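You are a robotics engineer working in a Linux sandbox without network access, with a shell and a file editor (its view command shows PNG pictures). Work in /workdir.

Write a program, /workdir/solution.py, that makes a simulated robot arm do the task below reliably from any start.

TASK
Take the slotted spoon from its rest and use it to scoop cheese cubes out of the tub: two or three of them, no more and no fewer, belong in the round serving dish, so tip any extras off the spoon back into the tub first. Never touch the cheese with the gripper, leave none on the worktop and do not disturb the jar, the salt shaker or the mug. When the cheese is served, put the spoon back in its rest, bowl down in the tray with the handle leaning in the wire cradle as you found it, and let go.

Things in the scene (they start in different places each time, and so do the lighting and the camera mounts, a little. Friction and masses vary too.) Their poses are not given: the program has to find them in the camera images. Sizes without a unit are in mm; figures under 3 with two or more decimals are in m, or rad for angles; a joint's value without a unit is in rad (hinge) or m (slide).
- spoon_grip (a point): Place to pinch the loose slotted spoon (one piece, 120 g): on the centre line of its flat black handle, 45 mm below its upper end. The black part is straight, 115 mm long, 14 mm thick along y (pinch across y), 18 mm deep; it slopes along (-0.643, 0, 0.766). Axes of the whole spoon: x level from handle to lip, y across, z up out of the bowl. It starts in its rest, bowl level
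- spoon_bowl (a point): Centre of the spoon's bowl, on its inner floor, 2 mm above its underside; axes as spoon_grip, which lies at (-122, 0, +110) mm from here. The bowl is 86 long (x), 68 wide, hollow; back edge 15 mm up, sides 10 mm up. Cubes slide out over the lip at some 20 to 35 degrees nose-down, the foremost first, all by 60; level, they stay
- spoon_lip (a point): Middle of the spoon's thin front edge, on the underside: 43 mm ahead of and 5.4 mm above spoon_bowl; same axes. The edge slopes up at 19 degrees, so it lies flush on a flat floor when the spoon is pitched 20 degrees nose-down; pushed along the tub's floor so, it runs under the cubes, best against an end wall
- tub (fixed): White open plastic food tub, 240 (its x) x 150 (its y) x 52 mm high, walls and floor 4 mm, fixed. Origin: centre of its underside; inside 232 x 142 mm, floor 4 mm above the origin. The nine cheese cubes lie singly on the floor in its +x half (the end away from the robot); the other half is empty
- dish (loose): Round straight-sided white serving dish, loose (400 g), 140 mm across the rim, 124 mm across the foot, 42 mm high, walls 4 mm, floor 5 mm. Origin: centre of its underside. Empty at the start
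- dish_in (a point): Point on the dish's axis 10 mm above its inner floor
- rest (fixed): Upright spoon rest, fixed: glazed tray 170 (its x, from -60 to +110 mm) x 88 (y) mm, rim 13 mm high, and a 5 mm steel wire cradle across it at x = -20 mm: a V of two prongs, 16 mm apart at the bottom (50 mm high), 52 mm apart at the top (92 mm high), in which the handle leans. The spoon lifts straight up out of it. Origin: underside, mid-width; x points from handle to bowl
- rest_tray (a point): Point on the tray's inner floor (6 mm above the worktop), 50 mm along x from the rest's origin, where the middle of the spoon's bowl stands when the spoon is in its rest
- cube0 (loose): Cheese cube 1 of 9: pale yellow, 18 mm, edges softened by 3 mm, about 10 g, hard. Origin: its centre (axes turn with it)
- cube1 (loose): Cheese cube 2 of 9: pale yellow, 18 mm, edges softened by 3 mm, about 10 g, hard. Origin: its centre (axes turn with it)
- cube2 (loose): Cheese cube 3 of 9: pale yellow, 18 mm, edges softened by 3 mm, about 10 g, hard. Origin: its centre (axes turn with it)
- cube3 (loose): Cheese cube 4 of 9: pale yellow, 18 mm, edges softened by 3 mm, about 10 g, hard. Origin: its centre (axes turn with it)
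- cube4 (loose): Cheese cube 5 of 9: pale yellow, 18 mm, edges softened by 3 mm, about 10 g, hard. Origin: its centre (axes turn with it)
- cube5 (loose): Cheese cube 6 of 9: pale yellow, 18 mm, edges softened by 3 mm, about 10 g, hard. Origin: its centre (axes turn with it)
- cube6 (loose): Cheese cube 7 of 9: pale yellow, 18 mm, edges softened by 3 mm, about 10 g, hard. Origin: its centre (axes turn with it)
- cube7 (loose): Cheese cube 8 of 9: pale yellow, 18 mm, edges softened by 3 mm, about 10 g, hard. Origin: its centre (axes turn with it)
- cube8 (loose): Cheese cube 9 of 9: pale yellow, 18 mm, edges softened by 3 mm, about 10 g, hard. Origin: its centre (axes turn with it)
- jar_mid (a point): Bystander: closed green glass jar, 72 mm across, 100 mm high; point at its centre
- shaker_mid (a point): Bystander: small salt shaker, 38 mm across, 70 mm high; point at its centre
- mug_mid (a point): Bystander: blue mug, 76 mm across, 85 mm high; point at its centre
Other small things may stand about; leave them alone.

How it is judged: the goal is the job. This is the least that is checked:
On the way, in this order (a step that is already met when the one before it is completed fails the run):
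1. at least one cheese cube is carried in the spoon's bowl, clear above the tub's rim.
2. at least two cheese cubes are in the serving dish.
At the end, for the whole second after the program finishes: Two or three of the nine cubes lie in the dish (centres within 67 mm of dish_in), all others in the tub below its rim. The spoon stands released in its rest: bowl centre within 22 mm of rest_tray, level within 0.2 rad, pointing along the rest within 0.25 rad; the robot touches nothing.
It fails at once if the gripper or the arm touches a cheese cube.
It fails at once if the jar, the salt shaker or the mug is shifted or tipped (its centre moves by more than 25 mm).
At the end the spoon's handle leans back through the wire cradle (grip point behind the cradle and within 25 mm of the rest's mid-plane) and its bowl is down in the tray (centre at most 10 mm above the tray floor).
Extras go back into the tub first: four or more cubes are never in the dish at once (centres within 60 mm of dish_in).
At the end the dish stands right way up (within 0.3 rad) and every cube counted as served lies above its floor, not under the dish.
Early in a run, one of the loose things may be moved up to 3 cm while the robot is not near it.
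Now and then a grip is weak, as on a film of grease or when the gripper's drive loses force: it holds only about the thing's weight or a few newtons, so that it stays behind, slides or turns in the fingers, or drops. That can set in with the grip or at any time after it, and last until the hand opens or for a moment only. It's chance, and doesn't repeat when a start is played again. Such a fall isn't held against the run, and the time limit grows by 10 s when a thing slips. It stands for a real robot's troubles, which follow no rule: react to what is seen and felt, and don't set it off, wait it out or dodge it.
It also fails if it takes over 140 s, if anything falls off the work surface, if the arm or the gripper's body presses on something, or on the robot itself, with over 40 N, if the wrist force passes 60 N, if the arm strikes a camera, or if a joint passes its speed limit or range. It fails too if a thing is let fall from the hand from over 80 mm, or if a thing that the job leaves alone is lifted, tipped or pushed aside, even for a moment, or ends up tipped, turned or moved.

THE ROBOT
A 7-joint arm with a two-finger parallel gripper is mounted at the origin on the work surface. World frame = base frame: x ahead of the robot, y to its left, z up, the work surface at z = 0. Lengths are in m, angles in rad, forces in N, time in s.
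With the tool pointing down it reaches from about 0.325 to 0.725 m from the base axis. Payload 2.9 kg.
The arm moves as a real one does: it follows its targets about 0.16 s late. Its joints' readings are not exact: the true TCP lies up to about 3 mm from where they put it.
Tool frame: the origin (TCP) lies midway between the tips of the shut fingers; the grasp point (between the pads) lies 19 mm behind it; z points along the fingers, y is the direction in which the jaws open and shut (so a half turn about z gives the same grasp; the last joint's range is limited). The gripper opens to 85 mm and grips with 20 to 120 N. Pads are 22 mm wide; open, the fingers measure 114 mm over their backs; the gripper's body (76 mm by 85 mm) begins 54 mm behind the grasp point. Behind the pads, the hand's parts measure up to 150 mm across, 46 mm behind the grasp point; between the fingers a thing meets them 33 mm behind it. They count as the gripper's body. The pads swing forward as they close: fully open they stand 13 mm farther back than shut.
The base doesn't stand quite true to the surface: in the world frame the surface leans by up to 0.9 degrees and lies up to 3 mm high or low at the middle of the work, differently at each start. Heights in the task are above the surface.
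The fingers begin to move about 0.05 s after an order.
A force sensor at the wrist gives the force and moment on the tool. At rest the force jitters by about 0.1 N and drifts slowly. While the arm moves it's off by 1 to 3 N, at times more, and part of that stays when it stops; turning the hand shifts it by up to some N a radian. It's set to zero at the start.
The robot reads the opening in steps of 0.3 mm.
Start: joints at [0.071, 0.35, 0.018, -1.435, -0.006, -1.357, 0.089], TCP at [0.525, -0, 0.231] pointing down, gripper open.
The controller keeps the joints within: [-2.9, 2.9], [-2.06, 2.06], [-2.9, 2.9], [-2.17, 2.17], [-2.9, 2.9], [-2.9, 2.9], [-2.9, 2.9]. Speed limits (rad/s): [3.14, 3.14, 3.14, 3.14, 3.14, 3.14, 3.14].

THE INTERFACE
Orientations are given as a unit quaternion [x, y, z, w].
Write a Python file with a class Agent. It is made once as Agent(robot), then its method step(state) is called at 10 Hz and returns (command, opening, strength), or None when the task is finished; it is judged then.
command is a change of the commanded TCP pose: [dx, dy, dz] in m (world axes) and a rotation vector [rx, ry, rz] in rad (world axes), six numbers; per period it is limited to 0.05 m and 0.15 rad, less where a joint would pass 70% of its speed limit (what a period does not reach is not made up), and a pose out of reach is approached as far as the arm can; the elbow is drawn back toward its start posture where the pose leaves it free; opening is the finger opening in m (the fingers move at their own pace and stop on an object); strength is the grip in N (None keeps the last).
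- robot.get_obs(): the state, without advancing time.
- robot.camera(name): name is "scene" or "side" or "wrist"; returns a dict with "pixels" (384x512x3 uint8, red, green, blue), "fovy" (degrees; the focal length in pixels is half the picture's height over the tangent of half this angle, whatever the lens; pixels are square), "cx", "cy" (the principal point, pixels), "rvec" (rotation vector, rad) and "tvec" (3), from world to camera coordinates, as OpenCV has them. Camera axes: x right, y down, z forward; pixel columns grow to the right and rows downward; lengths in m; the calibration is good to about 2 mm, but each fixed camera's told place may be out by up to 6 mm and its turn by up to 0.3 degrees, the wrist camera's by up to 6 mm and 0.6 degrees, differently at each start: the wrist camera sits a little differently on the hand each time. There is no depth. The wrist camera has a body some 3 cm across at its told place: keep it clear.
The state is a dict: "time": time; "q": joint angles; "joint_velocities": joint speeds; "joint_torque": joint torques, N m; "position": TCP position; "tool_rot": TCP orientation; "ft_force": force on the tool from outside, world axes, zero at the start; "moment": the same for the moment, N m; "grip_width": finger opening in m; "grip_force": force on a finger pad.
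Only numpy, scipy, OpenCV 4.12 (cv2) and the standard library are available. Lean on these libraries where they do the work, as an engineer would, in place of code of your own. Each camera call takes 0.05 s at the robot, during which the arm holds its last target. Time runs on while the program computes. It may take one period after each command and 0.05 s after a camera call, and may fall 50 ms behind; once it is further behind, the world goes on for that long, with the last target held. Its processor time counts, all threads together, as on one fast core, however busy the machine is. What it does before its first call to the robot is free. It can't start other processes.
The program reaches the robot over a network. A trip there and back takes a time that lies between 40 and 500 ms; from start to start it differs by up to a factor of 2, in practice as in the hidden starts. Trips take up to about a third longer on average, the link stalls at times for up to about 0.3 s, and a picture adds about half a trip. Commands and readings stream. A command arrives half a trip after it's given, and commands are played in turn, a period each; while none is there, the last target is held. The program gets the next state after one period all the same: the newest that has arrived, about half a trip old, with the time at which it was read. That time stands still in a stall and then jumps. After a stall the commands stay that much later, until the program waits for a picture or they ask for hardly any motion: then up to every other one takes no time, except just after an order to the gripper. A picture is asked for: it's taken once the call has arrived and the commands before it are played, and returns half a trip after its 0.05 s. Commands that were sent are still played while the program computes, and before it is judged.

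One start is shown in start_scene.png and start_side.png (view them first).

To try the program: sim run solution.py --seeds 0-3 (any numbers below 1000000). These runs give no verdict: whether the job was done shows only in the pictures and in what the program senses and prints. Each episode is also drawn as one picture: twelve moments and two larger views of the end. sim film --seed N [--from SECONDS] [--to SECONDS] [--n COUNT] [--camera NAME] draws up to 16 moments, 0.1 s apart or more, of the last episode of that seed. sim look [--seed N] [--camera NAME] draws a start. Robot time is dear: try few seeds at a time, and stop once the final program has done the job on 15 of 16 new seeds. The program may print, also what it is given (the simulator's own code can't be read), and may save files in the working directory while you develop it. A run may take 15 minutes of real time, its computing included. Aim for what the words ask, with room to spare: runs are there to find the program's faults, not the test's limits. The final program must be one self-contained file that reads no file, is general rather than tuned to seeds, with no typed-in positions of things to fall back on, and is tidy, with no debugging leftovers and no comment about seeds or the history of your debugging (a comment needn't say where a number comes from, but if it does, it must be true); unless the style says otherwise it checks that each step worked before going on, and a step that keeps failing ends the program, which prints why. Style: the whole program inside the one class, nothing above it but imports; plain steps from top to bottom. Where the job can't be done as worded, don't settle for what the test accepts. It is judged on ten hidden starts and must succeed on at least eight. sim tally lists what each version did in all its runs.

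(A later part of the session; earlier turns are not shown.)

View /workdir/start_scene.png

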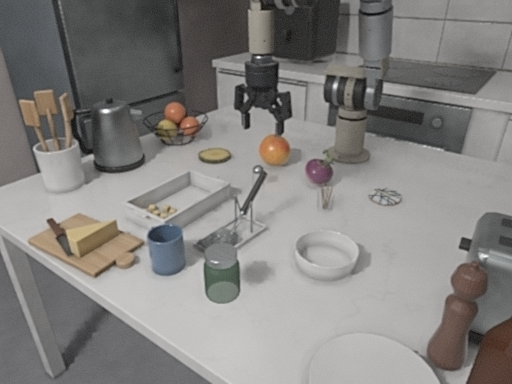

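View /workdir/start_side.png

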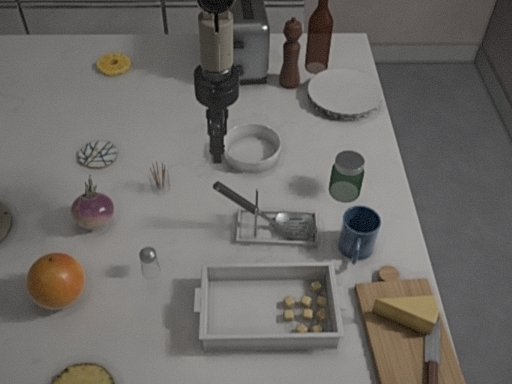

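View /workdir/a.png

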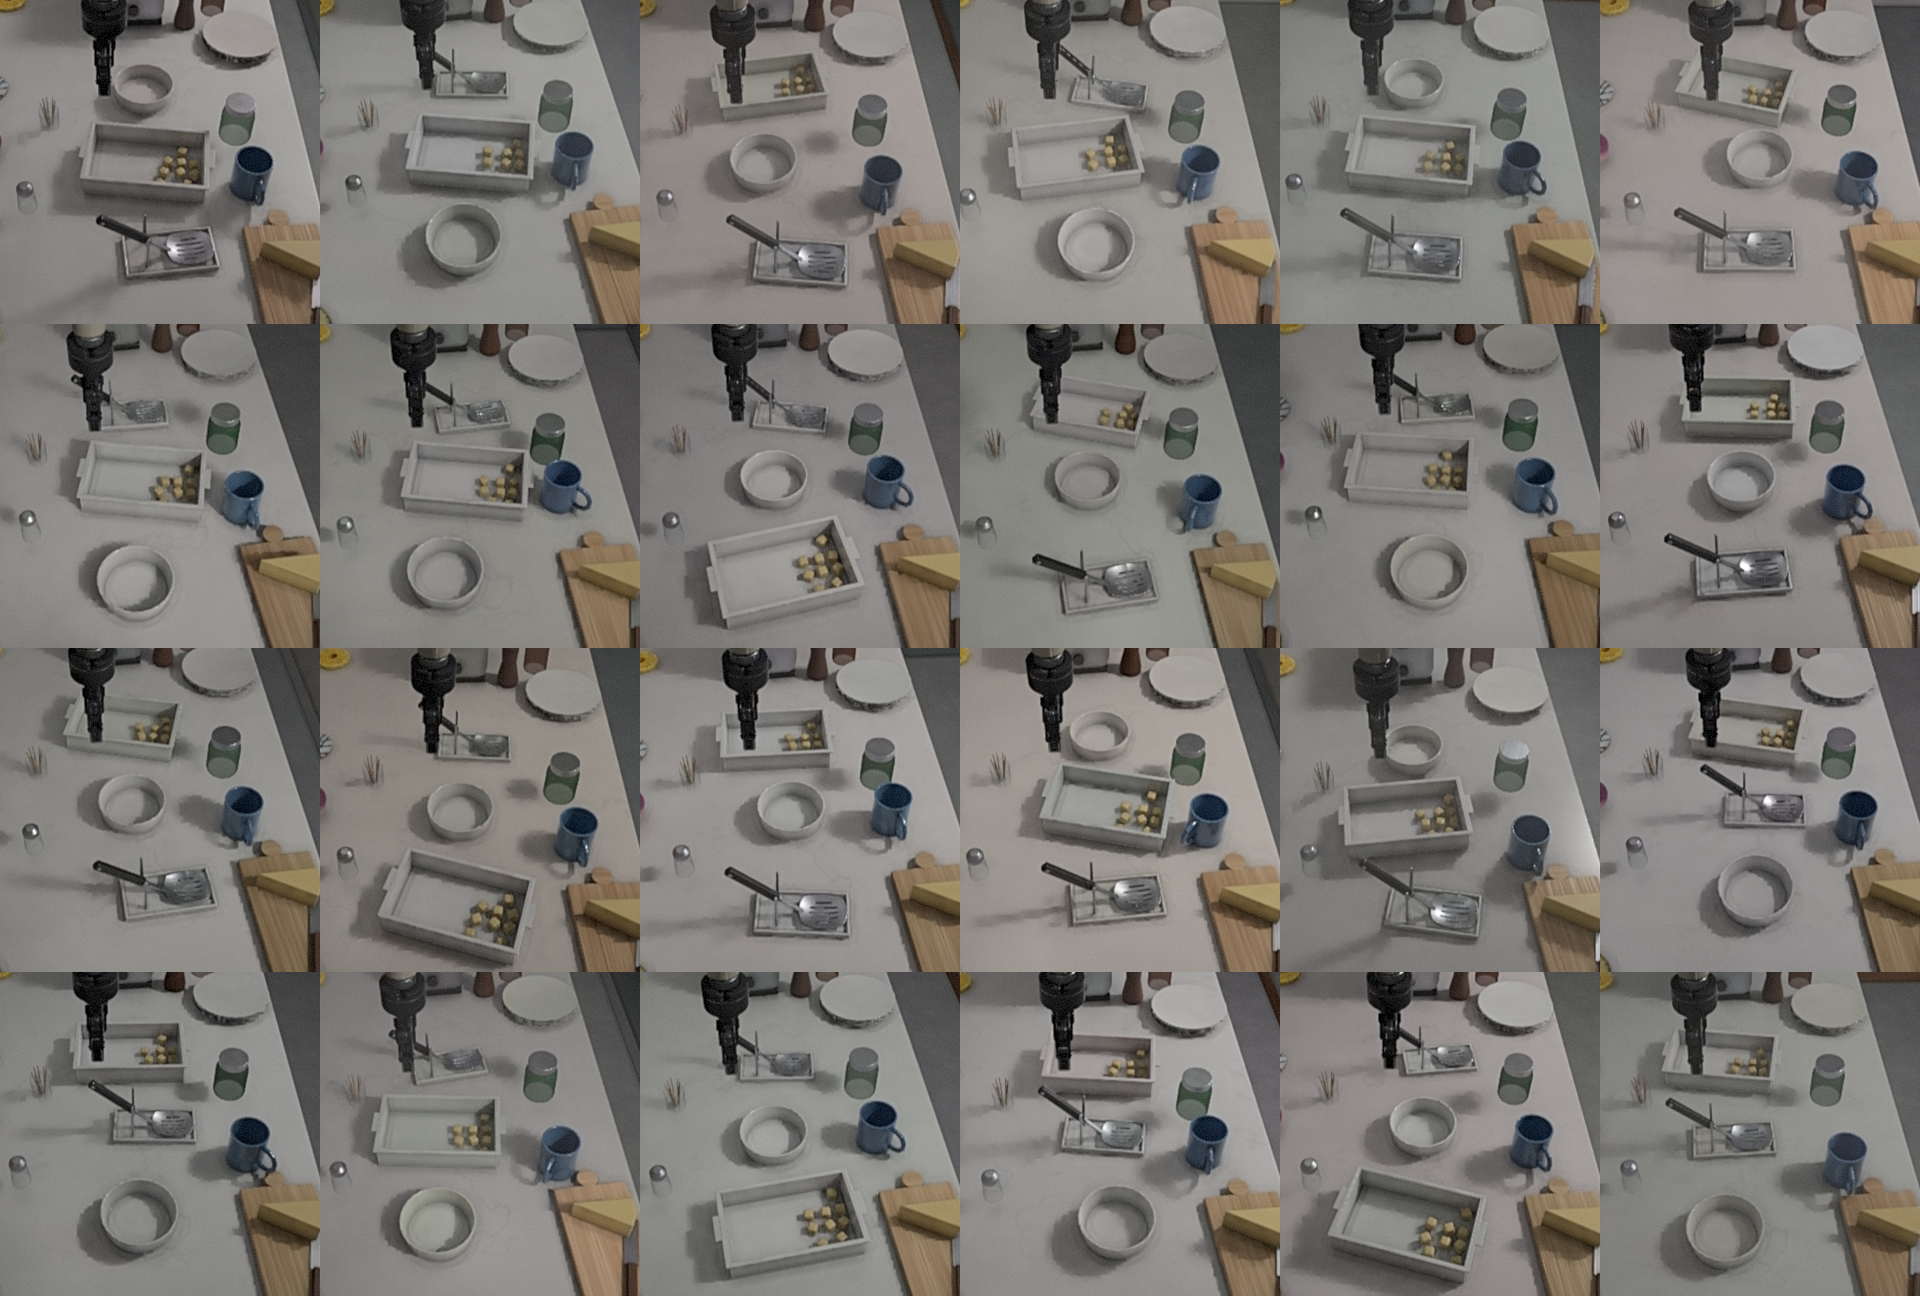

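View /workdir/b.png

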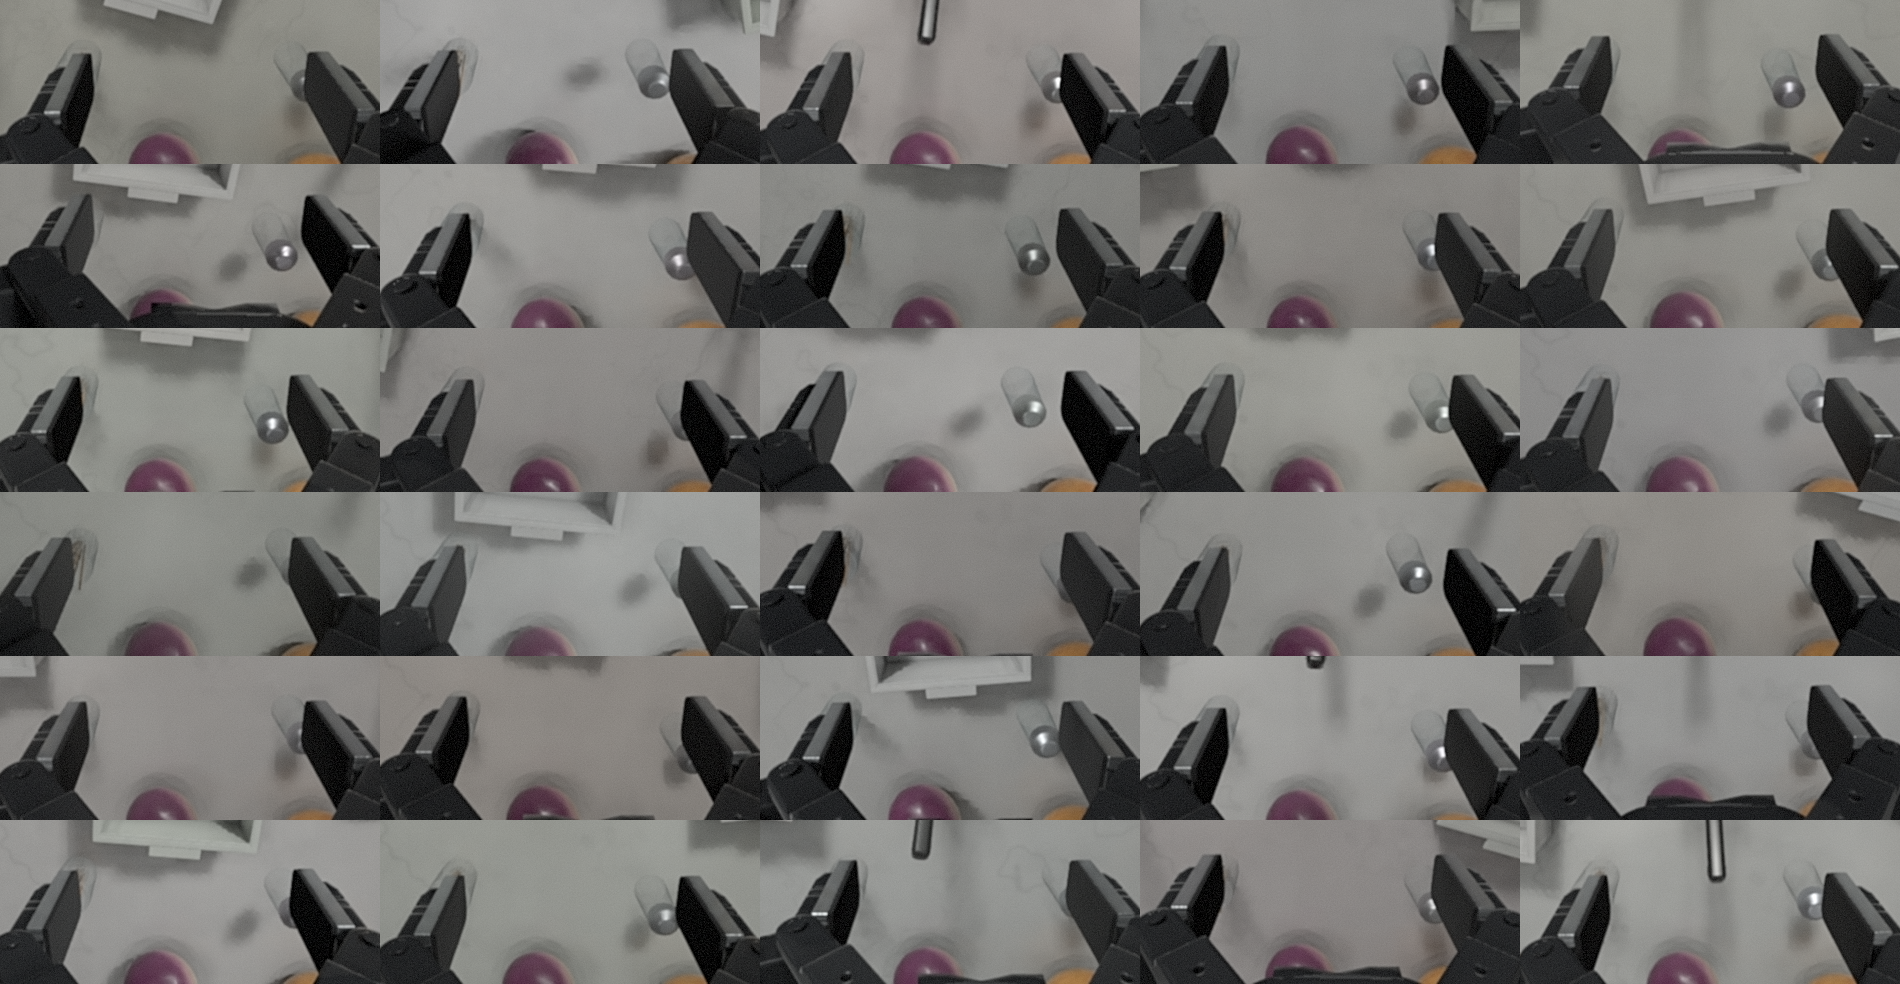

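```bash
cd /workdir; cat > proto.py <<'E'
import pickle,glob,cv2,numpy as np,time
from scipy.spatial.transform import Rotation as R
from scipy.optimize import least_squares
from scipy.ndimage import map_coordinates
np.set_printoptions(precision=4,suppress=True,linewidth=150)
def pose(p=(0,0,0),r=(0,0,0)):
    T=np.eye(4);T[:3,:3]=cv2.Rodrigues(np.array(r,float))[0];T[:3,3]=p;return T
def view(c):
    g=cv2.GaussianBlur(cv2.cvtColor(c['pixels'],cv2.COLOR_RGB2GRAY).astype(np.float32),(0,0),.7)
    f=192/np.tan(np.radians(c['fovy'])/2)
    return dict(rgb=c['pixels'],grey=g,K=np.array([[f,0,c['cx']],[0,f,c['cy']],[0,0,1]]),T=pose(c['tvec'],c['rvec']))
def proj(K,T,P):
    q=(P@T[:3,:3].T+T[:3,3])@K.T; return q[...,:2]/q[...,2:]
def rectify(v,T,x0,x1,y0,y1,res):
    M=v['T']@T
    A=np.array([[0,-res,x1],[-res,0,y1],[0,0,1]])
    H=v['K']@M[:3][:,[0,1,3]]@A
    return cv2.warpPerspective(v['rgb'],H,(int((y1-y0)/res),int((x1-x0)/res)),flags=cv2.INTER_CUBIC|cv2.WARP_INVERSE_MAP)
def load(i):
    log,shots=pickle.load(open(sorted(glob.glob('data/p*.pkl'))[i],'rb'));return log,shots
def tool(st): return pose(st['position'],R.from_quat(st['tool_rot']).as_rotvec())
if __name__=='__main__':
    log,shots=load(0); v=view(shots[2][1]); M=v['T']@tool(shots[2][2]); print(M)
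    # mean finger corners
    pts=[]
    for s in range(30):
        g=cv2.imread(f'looks/wrist_{s}.png',0)
        pts.append(g)
    P=np.array([[x,sy*y,z] for sy in(1,-1) for x in(.011,-.011) for y in (.0427,.0497) for z in(-.013,-.05)])
    uv=proj(v['K'],M,P)
    ims=[]
    for im in (np.median(pts,0).astype(np.uint8),pts[0]):
        im=cv2.cvtColor(cv2.resize(cv2.convertScaleAbs(im[230:,80:460],alpha=1.6),None,fx=5,fy=5,interpolation=cv2.INTER_CUBIC),cv2.COLOR_GRAY2BGR)
        for u in uv: cv2.circle(im,tuple(((u-[80,230]+.5)*5).astype(int)),3,(0,0,255),-1)
        ims.append(im)
    cv2.imwrite('a.png',np.vstack(ims))
    ims=[]
    for i,k,y in((0,6,.19),(2,6,.21),(1,3,0)):
        log,shots=load(i); v=view(shots[k][1])
        ims.append(rectify(v,pose((0,0,.016)),.48,.70,y-.07,y+.07,.00025))
    cv2.imwrite('b.png',np.hstack(ims)[:,:,::-1])
E
python3 proto.py
```

View /workdir/a.png

View /workdir/b.png

```text
[[-0.0008  1.      0.0005  0.009 ]
 [-0.9493 -0.0005 -0.3143  0.0328]
 [-0.3143 -0.0008  0.9493  0.1613]
 [ 0.      0.      0.      1.    ]]
```

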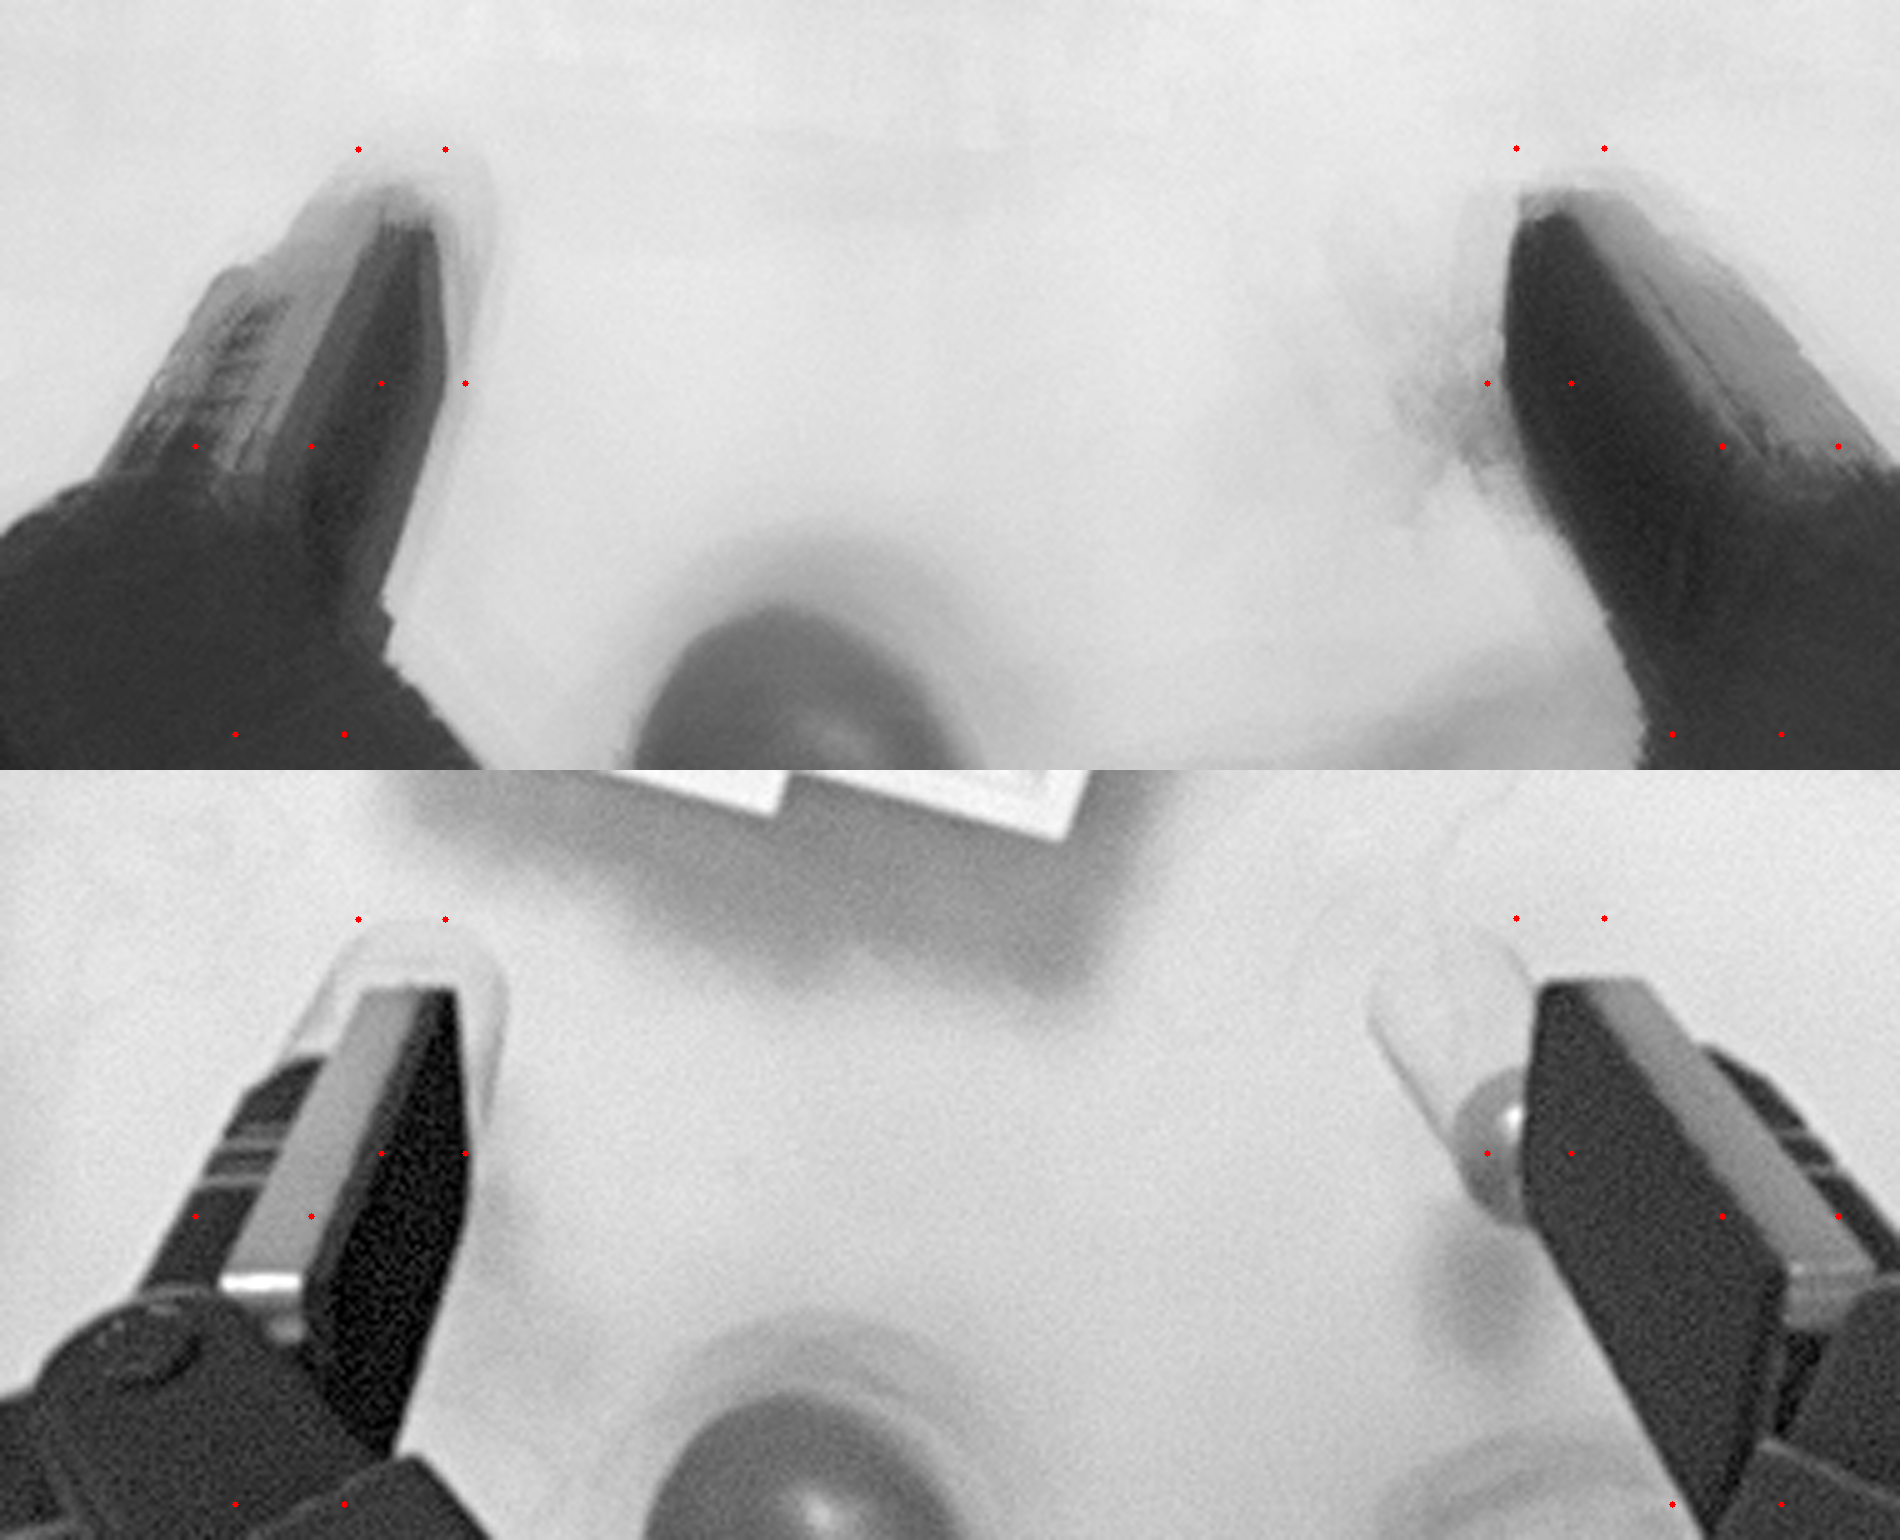

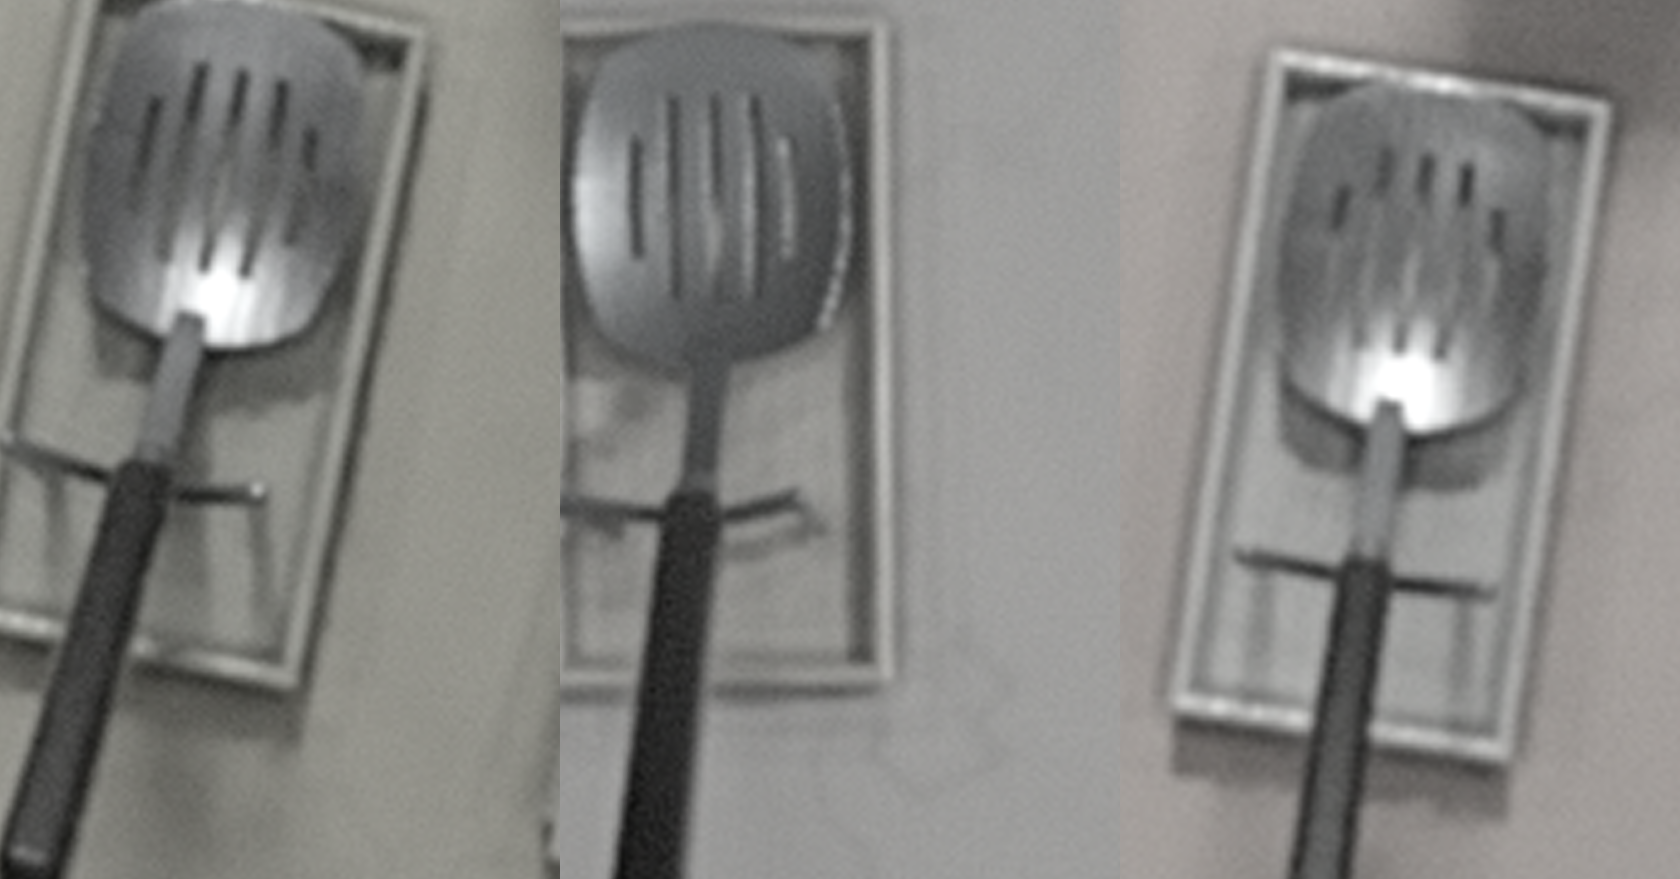

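```bash
cd /workdir; cat > p2.py <<'E'
from proto import *
def search(v,uv,n,r,pol=1):
    s=np.arange(-r-1,r+1.01,.5)
    q=uv[:,None]+s[None,:,None]*n[:,None]
    g=map_coordinates(v['grey'],[q[...,1],q[...,0]],order=1,mode='nearest')
    d=(g[:,4:]-g[:,:-4])*pol
    k=d.argmax(1).clip(1,d.shape[1]-2);i=np.arange(len(k))
    a,b,c=d[i,k-1],d[i,k],d[i,k+1]
    off=s[2:-2][k]+.25*(a-c)/np.minimum(a-2*b+c,-1e-3)
    return off.clip(-r,r),b
log,shots=load(0); v0=view(shots[2][1]); M=v0['T']@tool(shots[2][2])
def model(w,z):
    A=[];B=[]
    for sy in (1,-1):
        c=np.array([[.011,w+.0065,z],[.011,w,z],[-.011,w,z],[-.011,w,z-.025]])*[1,sy,1]
        if sy<0:c=c[::-1]
        for a,b in zip(c[:-1],c[1:]):
            for t in np.linspace(.15,.85,8): A.append(a+t*(b-a));B.append(a+(t+.01)*(b-a))
    return np.array(A),np.array(B)
def fitf(v,A,B):
    uv=proj(v['K'],M,A);t=proj(v['K'],M,B)-uv;n=np.c_[-t[:,1],t[:,0]];n/=np.linalg.norm(n,axis=1)[:,None]
    best=None
    G=np.stack(np.meshgrid(*[np.arange(-.012,.0121,.001)]*2,np.arange(-.012,.0121,.003)),-1).reshape(-1,3)
    q=proj(v['K'],M,A[None]+G[:,None])
    f=lambda q:map_coordinates(v['grey'],[q[...,1],q[...,0]],order=1,mode='nearest')
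    x=G[np.tanh((f(q+2*n)-f(q-2*n))/50).sum(1).argmax()]
    for r in (4,2,2):
        uv=proj(v['K'],M,A+x);off,b=search(v,uv,n,r)
        tg=uv+off[:,None]*n
        s=least_squares(lambda x:((proj(v['K'],M,A+x)-tg)*n).sum(1),x,loss='soft_l1',f_scale=.3);x=s.x
    return x,np.median(abs(s.fun))
X=[]
for s in range(30):
    c=dict(shots[2][1]);c['pixels']=cv2.imread(f'looks/wrist_{s}.png')[:,:,::-1].copy()
    x,e=fitf(view(c),*model(.0427,-.013));X.append(x);print(s,x*1000,round(e,2))
X=np.array(X)*1000;print(X.mean(0),X.std(0),X.min(0),X.max(0),np.sort(np.linalg.norm(X-X.mean(0),axis=1)))
for i in range(3):
    log,shots=load(i);v=view(shots[-1][1]);print(shots[-1][2]['grip_width'],fitf(v,*model(shots[-1][2]['grip_width']/2,-.0003)),fitf(view(shots[2][1]),*model(.0427,-.013)))
E
python3 p2.py
```

```text
0 [-3.1159  1.2041 -4.0291] 0.83
1 [-2.3608 -4.5856 -3.0611] 1.17
2 [-4.4449  0.2725 -1.8668] 0.85
3 [ 0.2668 -0.4083 -4.8203] 0.72
4 [ 0.9037 -0.451   2.6087] 0.96
5 [3.7858 1.0011 0.6373] 0.84
6 [-0.063   1.1074 -6.4463] 1.01
7 [ 0.0173 -2.1701 -3.8508] 1.13
8 [-1.4392 -2.6771 -3.7266] 0.99
9 [-0.2423  1.8713 -3.6034] 0.59
10 [-3.52   -4.391   0.3957] 0.99
11 [-4.8867  1.1548 -0.6696] 0.8
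12 [ 1.8297 -1.0197 -5.8176] 0.68
13 [-0.2818  2.4775 -4.7313] 0.68
14 [-2.672   0.825  -3.0071] 0.91
15 [ 0.7779 -5.9773 -5.652 ] 0.76
16 [-3.3295 -1.5744 -5.2756] 0.67
17 [ 3.6345 -1.5999 -5.8671] 1.05
18 [-3.3211  0.3036 -6.317 ] 1.01
19 [-1.5879 -3.6402 -2.3126] 1.15
20 [ 0.223  -0.3108 -4.4386] 1.01
21 [ 1.9145 -0.3658 -3.88  ] 0.87
22 [-2.3884  0.1282 -0.2155] 0.91
23 [-1.188  -0.0805 -7.3559] 0.93
24 [ 4.5444 -5.142  -0.0419] 0.98
25 [-2.6185 -4.2726 -2.6298] 0.94
26 [-4.7315 -1.9058 -3.9187] 0.96
27 [-0.006   2.9153 -0.2905] 0.67
28 [ 2.2687 -3.2009  0.1336] 0.8
29 [-2.8151 -0.0615 -5.0764] 0.74
[-0.8282 -1.0191 -3.1709] [2.5226 2.3042 2.4735] [-4.8867 -5.9773 -7.3559] [4.5444 2.9153 2.6087] [1.5817 1.7927 1.8522 2.0719 2.6128 2.8608 2.9073 2.9148 2.9807 3.3034 3.3158 3.5334 3.7509 3.7527 3.8678 3.8834 3.9795 4.0558 4.072  4.2264 4.304
 4.9449 5.027  5.2396 5.2462 5.5978 5.7723 6.0602 6.3144 7.4601]
0.013959000000000001 (array([-0.0053,  0.0021,  0.0004]), np.float64(0.4818168540492635)) (array([-0.0031,  0.0012, -0.004 ]), np.float64(0.8402587133622212))
0.013959000000000001 (array([-0.0034,  0.0004, -0.0034]), np.float64(0.23772916691492763)) (array([-0.0045,  0.0003, -0.0018]), np.float64(0.8151847232635965))
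0.013959000000000001 (array([ 0.0011, -0.0047, -0.0096]), np.float64(0.5445791478666087)) (array([-0.0023, -0.0046, -0.003 ]), np.float64(1.0538287621343394))
```

```bash
cd /workdir; cat > p3.py <<'E'
from proto import *
import sys
def search(v,uv,n,r,pol=1):
    s=np.arange(-r-1,r+1.01,.5)
    q=uv[:,None]+s[None,:,None]*n[:,None]
    g=map_coordinates(v['grey'],[q[...,1],q[...,0]],order=1,mode='nearest')
    d=(g[:,4:]-g[:,:-4])*pol
    k=d.argmax(1).clip(1,d.shape[1]-2);i=np.arange(len(k))
    a,b,c=d[i,k-1],d[i,k],d[i,k+1]
    off=s[2:-2][k]+.25*(a-c)/np.minimum(a-2*b+c,-1e-3)
    return off.clip(-r,r),b
def loop(c,step=.008):
    A=[];B=[]
    for a,b in zip(c,np.roll(c,-1,0)):
        n=max(1,int(np.linalg.norm(b-a)/step))
        for t in (np.arange(n)+.5)/n: A.append(a+t*(b-a));B.append(a+(t+.01)*(b-a))
    return np.array(A),np.array(B)
def rect(a,b,z): return np.array([[a,b,z],[-a,b,z],[-a,-b,z],[a,-b,z]])
def circ(r,z): t=np.arange(40)*np.pi/20; return np.c_[r*np.cos(t),r*np.sin(t),0*t+z]
def ring(o,i):
    A,B=loop(o[::-1]);C,D=loop(i);return np.r_[A,C],np.r_[B,D]
def models(s):
    return dict(tub=ring(rect(.123+s[0],.078+s[1],.052),rect(.116+s[2],.071+s[3],.052)),rest=ring(rect(.085+s[4],.044+s[5],.013),rect(.081+s[4],.040+s[5],.013)),dish=ring(circ(.07+s[6],.042),circ(.066+s[6],.042)))
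def pr(v,T,P,k=0):
    q=P@T[:3,:3].T+T[:3,3];q=q[...,:2]/q[...,2:];q=q*(1+k*(q**2).sum(-1,keepdims=True))
    return q*v['K'][0,0]+v['K'][:2,2]
def normal(v,T,A,B):
    uv=pr(v,T,A);t=pr(v,T,B)-uv;n=np.c_[-t[:,1],t[:,0]];return uv,n/np.linalg.norm(n,axis=1)[:,None]
def coarse(v,m,yaws):
    A,B=m;res=.002
    g=cv2.cvtColor(rectify(v,pose((0,0,A[0,2])),.3,.8,-.42,.42,res),cv2.COLOR_RGB2GRAY).astype(np.float32)
    g=cv2.GaussianBlur(g,(0,0),.7);gr,gc=np.gradient(g);mag=np.hypot(gr,gc)+3
    gx,gy=-gr/mag,-gc/mag;best=(-9,)
    for y in yaws:
        Q=pose(r=(0,0,y))[:3,:3];P=A@Q.T;t=(B-A)@Q.T;t/=np.linalg.norm(t,axis=1)[:,None]
        K=np.zeros((2,151,151),np.float32);i=np.rint(75-P[:,:2]/res).astype(int)
        K[0,i[:,0],i[:,1]]=t[:,1];K[1,i[:,0],i[:,1]]=-t[:,0]
        S=(cv2.filter2D(gx,-1,K[0],borderType=0)+cv2.filter2D(gy,-1,K[1],borderType=0))/len(A)
        _,s,_,l=cv2.minMaxLoc(S)
        if s>best[0]:best=(s,.8-l[1]*res,.42-l[0]*res,y)
    return best
ims=[]
for i in range(3):
    log,shots=load(i);W=[view(c) for n,c,s in shots if n=='wrist'][:5];ms=models(np.zeros(7))
    t=time.process_time()
    c=[coarse(W[1],ms[k],np.radians(np.arange(-30,31,2)) if k!='dish' else [0]) for k in ms];print(np.array(c),time.process_time()-t)
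    x=np.r_[np.array(c)[:,1:].ravel(),np.zeros(6+3+7+1)]
    sig=np.r_[[1]*9,[.003]*3,[.005]*3,.002,.008,.008,[.003]*7,.2];x0=x.copy()
    def TT(x,v,j): return pose(x[9:12],x[12:15])@v['T']@pose((.55,0,x[15]),(x[16],x[17],0))@pose((x[3*j]-.55,x[3*j+1],0),(0,0,x[3*j+2]))
    for r in (5,3,2,2):
        obs=[];ms=models(x[18:25])
        for v in W:
            for j,k in enumerate(ms):
                _,n=normal(v,TT(x,v,j),*ms[k]);uv=pr(v,TT(x,v,j),ms[k][0],x[25]);off,b=search(v,uv,n,r)
                ok=(b>4)&(abs(off)<r-.5)&(uv>4).all(1)&(uv<[508,260]).all(1)
                obs.append((v,j,k,ok,n[ok],(uv+off[:,None]*n)[ok]))
        def res(x):
            ms=models(x[18:25]*1)
            return np.concatenate([((pr(v,TT(x,v,j),ms[k][0][ok],x[25])-tg)*n).sum(1)/2 for v,j,k,ok,n,tg in obs]+[(x-x0)/sig])
        _l=loop
        def loop(c,step=.008,_l=None):
            A=[];B=[]
            for a,b in zip(c,np.roll(c,-1,0)):
                L=np.linalg.norm(b-a);n=1 if L<.02 else 10 if L<.1 else 20
                t=((np.arange(n)+.5)/n)[:,None]; A.append(a+t*(b-a));B.append(a+(t+.01)*(b-a))
            return np.vstack(A),np.vstack(B)
        if len(models(x[18:25])['tub'][0])!=len(ms['tub'][0]): continue
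        s=least_squares(res,x,loss='soft_l1',f_scale=.3,x_scale=np.minimum(sig,.01),max_nfev=8);x=s.x
    print(x[:9],'\ncam',x[9:15],'plane',x[15:18],'\nshape',x[18:25],'k',x[25],np.median(abs(s.fun))*2)
    row=[]
    for v in W[1:3]:
        im=cv2.resize(v['rgb'][:270,:,::-1],None,fx=2,fy=2,interpolation=cv2.INTER_CUBIC)
        for j,k in enumerate(ms):
            for u in pr(v,TT(x,v,j),ms[k][0],x[25]): cv2.circle(im,tuple(((u+.5)*2).astype(int)),1,(0,0,255),-1)
        row.append(im)
    ims.append(np.hstack(row))
cv2.imwrite('a.png',np.vstack(ims))
E
python3 p3.py
```

View /workdir/a.png

```text
[[ 0.6647  0.594   0.018  -0.3142]
 [ 0.6084  0.624   0.216  -0.2094]
 [ 0.4767  0.608  -0.2     0.    ]] 0.781035097
[ 0.5936  0.0117 -0.2891  0.6215  0.2071 -0.1992  0.6094 -0.2078 -0.0557] 
cam [ 0.0001  0.0013 -0.0005 -0.0001 -0.0134  0.0062] plane [-0.0001  0.0121 -0.0025] 
shape [ 0.0016  0.001   0.0003 -0.0004 -0.0007 -0.0005 -0.0003] k 0.009327501726646944 0.29876099184686783
[[ 0.6109  0.58    0.214  -0.2443]
 [ 0.5953  0.6     0.002  -0.1396]
 [ 0.4376  0.606  -0.2     0.    ]] 0.981392413
[ 0.5784  0.2145 -0.2353  0.602   0.0027 -0.1323  0.6139 -0.2024  0.0254] 
cam [-0.      0.002   0.0026  0.0001 -0.0033  0.0226] plane [-0.0033  0.0219 -0.0014] 
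shape [-0.0017  0.0004 -0.0049 -0.0006 -0.0002 -0.0003  0.0004] k 0.0030084543923628586 0.2128910040718412
[[ 0.6087  0.576  -0.212   0.2793]
 [ 0.6037  0.616   0.242   0.    ]
 [ 0.5671  0.592  -0.006   0.    ]] 1.07989787
[ 0.5818 -0.2192  0.2781  0.6151  0.2378  0.0218  0.5946 -0.0096  0.1124] 
cam [-0.      0.001   0.0002 -0.0032 -0.0101  0.0117] plane [-0.0018  0.0067  0.0064] 
shape [ 0.0027  0.0016  0.0006  0.0004 -0.0007 -0.0006  0.0003] k 0.00036880397181182016 0.2613167047870438
```

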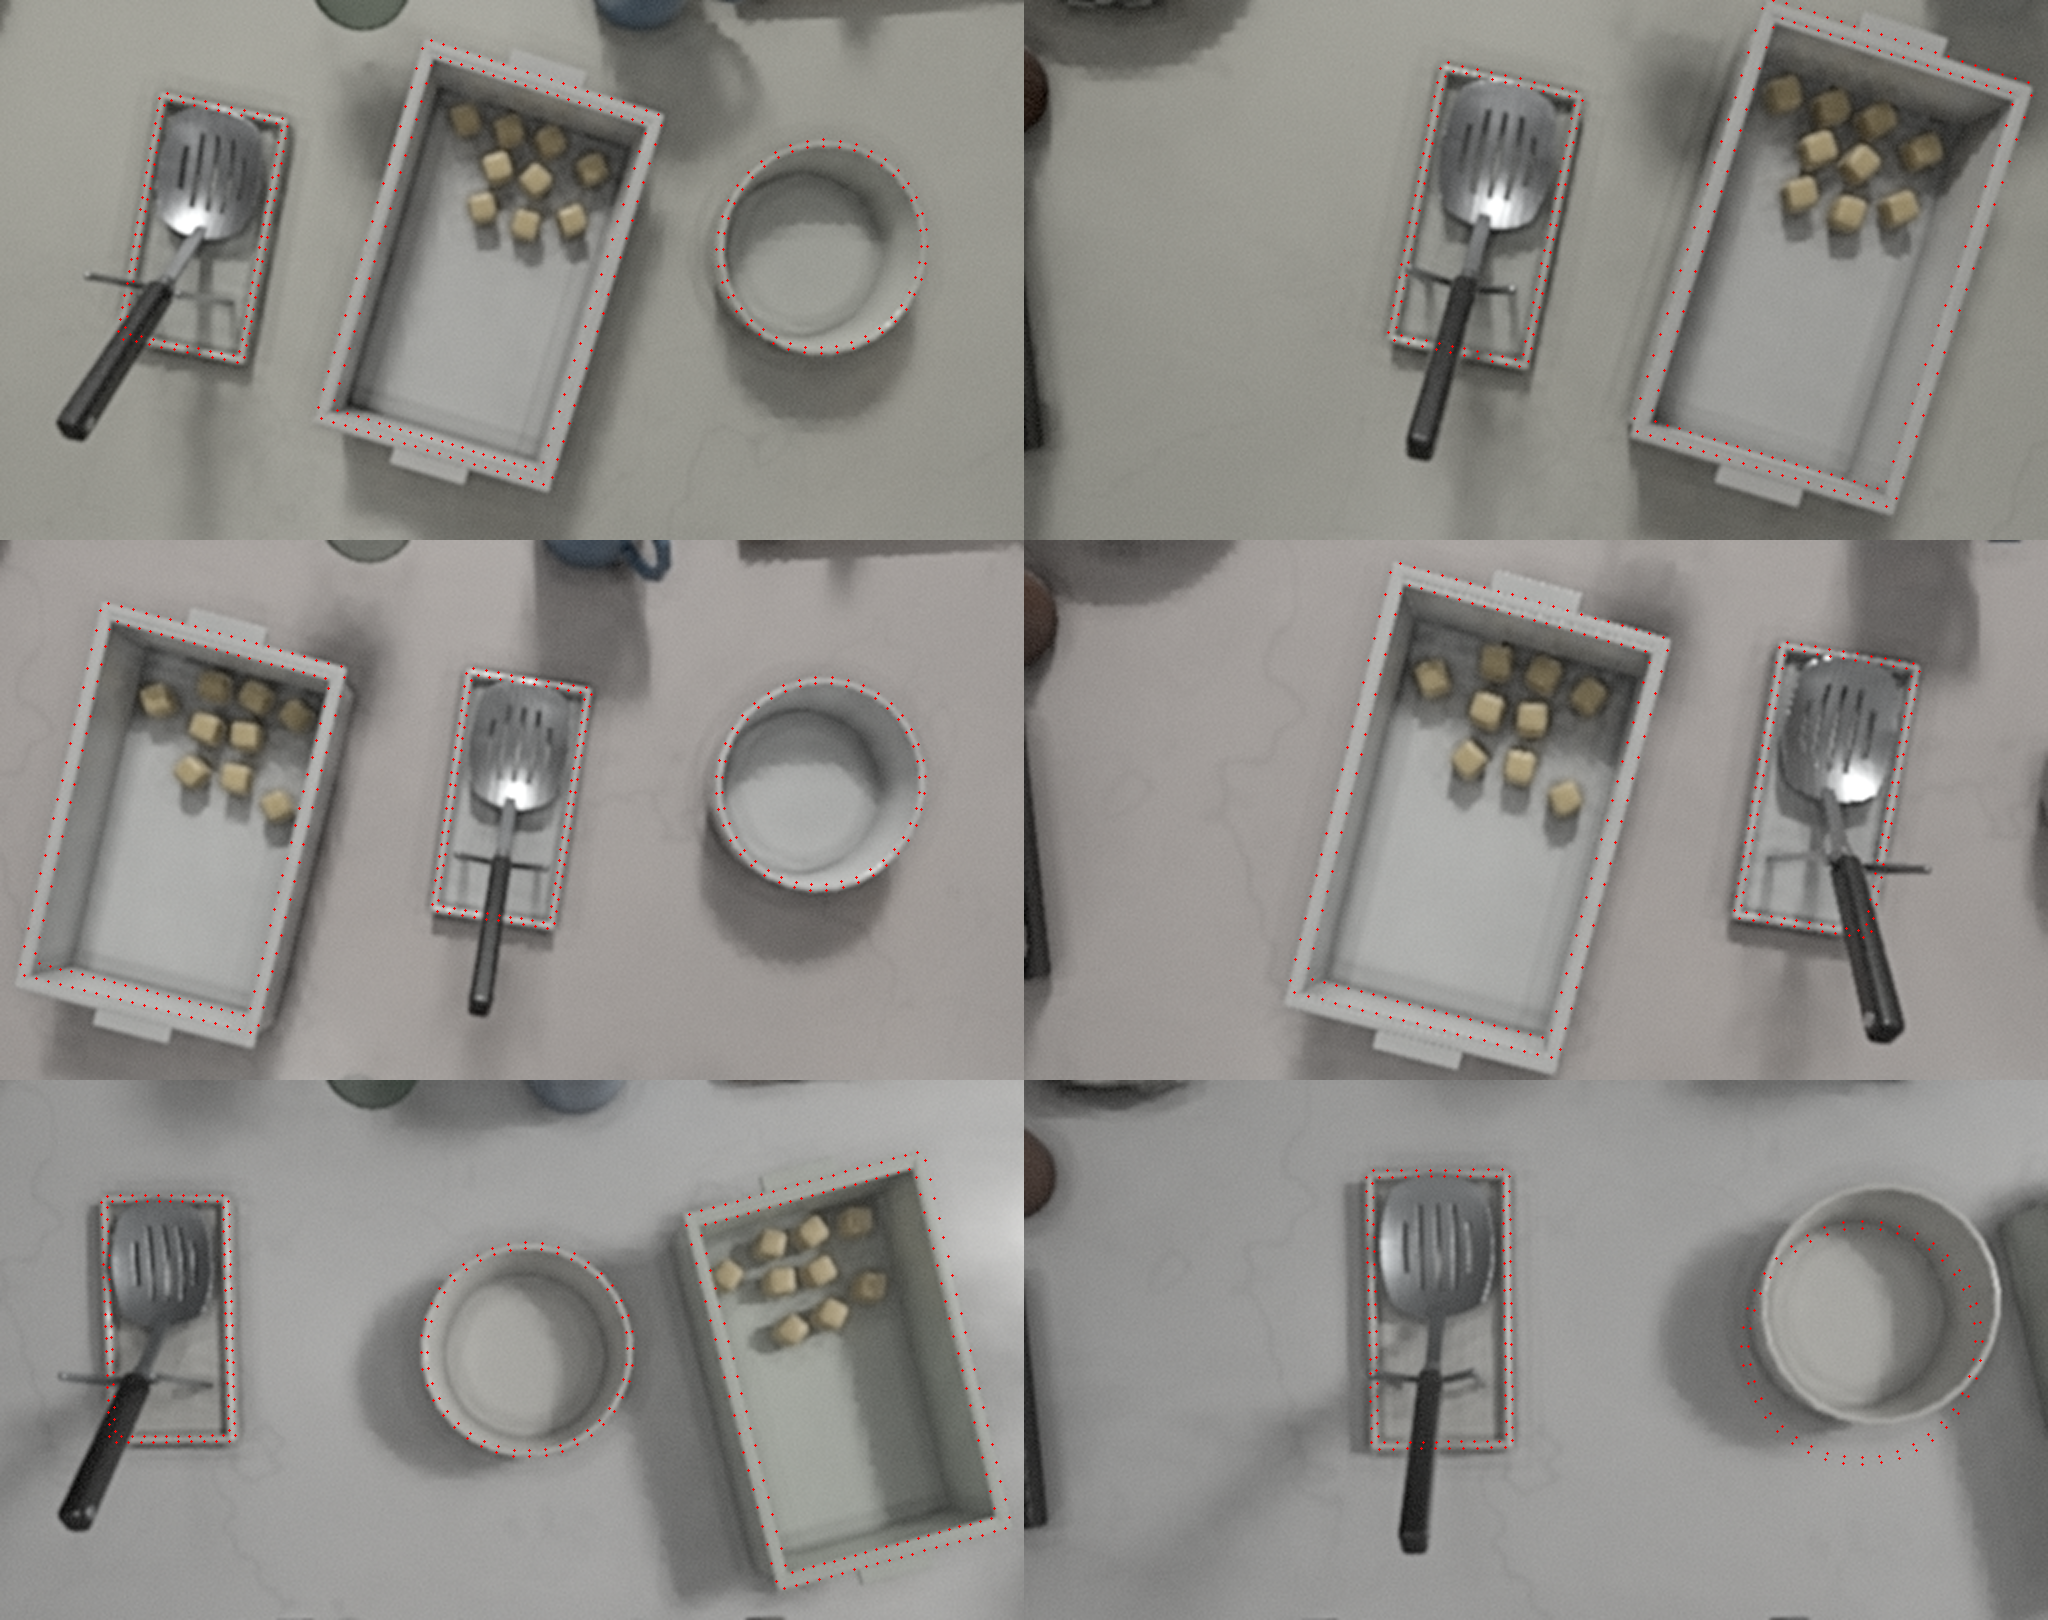

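```bash
cd /workdir; cat > p4.py <<'E'
exec(open('p2.py').read().split('X=[]')[0])
def model2(s):
    w,z,xw,tilt,L=.0435,-.013,.011+s[0],s[1],.025
    A=[];B=[]
    for sy in (1,-1):
        c=np.array([[xw,w+.0065,z],[xw,w,z],[-xw,w,z],[-xw,w+tilt*L,z-L]])*[1,sy,1]+[s[2],s[3],s[4]]
        if sy<0:c=c[::-1]
        for a,b in zip(c[:-1],c[1:]):
            for t in np.linspace(.2,.8,8): A.append(a+t*(b-a));B.append(a+(t+.01)*(b-a))
    return np.array(A),np.array(B)
O=[]
for s in range(30):
    c=dict(shots[2][1]);c['pixels']=cv2.imread(f'looks/wrist_{s}.png')[:,:,::-1].copy();v=view(c)
    A,B=model2(np.zeros(5));x,e=fitf(v,A,B)
    uv=proj(v['K'],M,A+x);t=proj(v['K'],M,B+x)-uv;n=np.c_[-t[:,1],t[:,0]];n/=np.linalg.norm(n,axis=1)[:,None]
    off,b=search(v,uv,n,4);O.append((n,uv+off[:,None]*n));
    if s<6:print(off.round(1))
def res(x):
    A,_=model2(x[:5]);X=x[5:].reshape(-1,6)
    return np.concatenate([((proj(v['K'],pose(e[:3],e[3:])@M,A)-tg)*n).sum(1) for (n,tg),e in zip(O,X)]+[(X/([.003]*3+[.005]*3)).ravel()*.3])
s=least_squares(res,np.zeros(185),loss='soft_l1',f_scale=.3,x_scale=.003,max_nfev=30)
print(s.x[:5],np.median(abs(s.fun)));X=s.x[5:].reshape(-1,6);print(X.mean(0),X.std(0));print(X[:3])
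# kinematics
Q=[];P=[];RR=[]
for i in range(3):
    for st in load(i)[0]:Q.append(st['q']);P.append(tool(st))
Q=np.array(Q);P=np.array(P)
import itertools
def fk(q,sg,d):
    T=np.eye(4)
    offs=[(0,0,d[0]),(0,0,0),(0,0,d[1]),(d[4],0,0),(d[5],0,d[2]),(0,0,0),(d[6],0,d[3])]
    for j in range(7):
        T=T@pose(offs[j],np.array([0,j%2,1-j%2])*sg[j]*q[j])
    return T
best=[]
for sg in itertools.product((1,),(1,),(1,-1),(1,-1),(1,-1),(1,-1),(1,-1)):
    E=[R.from_matrix(fk(Q[k],sg,np.zeros(7))[:3,:3].T@P[k,:3,:3]) for k in range(0,len(Q),25)]
    best.append((max((e*E[0].inv()).magnitude() for e in E),sg))
best.sort();print(best[:2]);sg=best[0][1]
s=least_squares(lambda d:np.concatenate([fk(Q[k],sg,d)[:3,3]-P[k,:3,3] for k in range(0,len(Q),5)]),np.zeros(7));print(s.x,abs(s.fun).max())
E
python3 p4.py
```

```text
[ 0.4  0.4  0.4  0.3 -0.1 -0.3 -0.4 -0.4  0.7  0.5  0.7  0.8  0.3  0.2  0.4 -0.  -2.4 -2.5 -2.6 -2.6 -2.6 -2.7 -3.  -2.9 -0.4 -0.5 -0.6 -0.5 -0.5
 -0.7 -0.6 -0.6  0.3  0.2  0.3  0.4  0.2  0.2  0.3  0.2 -1.6 -1.6 -1.6 -1.4 -1.3 -1.4 -1.5 -1.5]
[ 0.4  0.3  0.3  0.3 -0.1 -0.3 -0.5 -0.6  0.5  0.3  0.4  0.4  0.1  0.5  0.3  0.3 -2.1 -2.3 -2.2 -2.1 -2.4 -2.4 -2.5 -2.6 -1.1 -1.1 -1.3 -1.1 -1.3
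 -1.1 -1.1 -1.3  0.4  0.9  0.4  0.3  0.2  1.4  0.2  0.9 -1.4 -1.5 -1.7 -1.7 -1.6 -1.5  3.4 -0.3]
[-0.7 -0.7 -0.7 -1.  -1.3 -1.4 -1.6 -1.7  0.6  0.9  0.5  0.9  0.4  0.   0.3  0.1 -1.3 -1.4 -1.3 -1.2 -1.1 -1.1 -1.1 -1.  -1.9 -1.7 -1.8 -1.8 -1.4
 -1.5 -1.5 -1.5  0.3  0.4  0.4  0.4  0.5  0.6  0.5  0.7 -0.3 -0.4 -0.3 -0.2  0.3  0.3  0.3  0.3]
[-4.  -4.  -4.  -3.8 -0.4 -0.5 -0.5 -0.5  0.5  0.8  0.5  0.7  0.4  0.7  0.4 -0.2 -2.4 -2.6 -2.4 -2.5 -2.8 -2.8 -2.8 -2.7 -1.1 -1.3 -1.1 -1.3 -1.3
 -1.1 -1.2 -1.1  0.1  0.2  0.4  0.4  0.7  0.4  0.6  0.4 -0.7 -0.7 -1.  -0.8 -0.5 -0.6 -0.6 -0.5]
[ 0.2  0.2  0.2  0.1 -0.  -0.1 -0.1 -0.5  0.6  0.8  0.6  0.4  0.6  0.2  0.5 -0.  -2.2 -2.2 -2.2 -2.3 -2.4 -2.5 -2.5 -2.5 -0.5 -0.6 -0.7 -0.7 -0.5
 -0.6 -0.8 -0.8 -0.   0.5  0.6  0.3  0.4  0.5  0.2  0.4 -1.7 -1.8 -1.9 -1.9 -1.8 -1.7 -1.6 -1.6]
[-0.2 -0.2 -0.2 -0.4 -1.  -1.1 -1.3 -1.7  0.4  0.4  0.4  0.5  0.4  0.6  0.4 -0.  -1.6 -1.8 -1.8 -1.9 -1.8 -2.  -1.9 -1.9 -1.5 -1.8 -1.6 -1.6 -1.6
 -1.7 -1.8 -1.6  0.1  0.4  0.3  0.4  0.5  0.5  0.4  0.5  0.1 -0.  -0.2 -0.2 -0.   0.2 -0.  -1. ]
[-0.001   0.0002 -0.0019 -0.0009  0.    ] 0.12328821004223692
[-0.0002 -0.0002  0.0001 -0.0007  0.0014 -0.001 ] [0.0023 0.0025 0.0024 0.0024 0.0036 0.0045]
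[[ 0.0028  0.0023 -0.0001 -0.0017 -0.0041 -0.0061]
 [-0.0038  0.0011  0.0006 -0.0026  0.0003 -0.0057]
 [ 0.0005  0.0029  0.0027 -0.001   0.0069  0.0037]]
[(8.184312582723033e-16, (1, 1, 1, -1, 1, -1, 1)), (0.2781053145850355, (1, 1, 1, 1, 1, 1, 1))]
[0.2648 0.4953 0.3828 0.3888 0.0066 0.0261 0.0278] 0.04706687571615764
```

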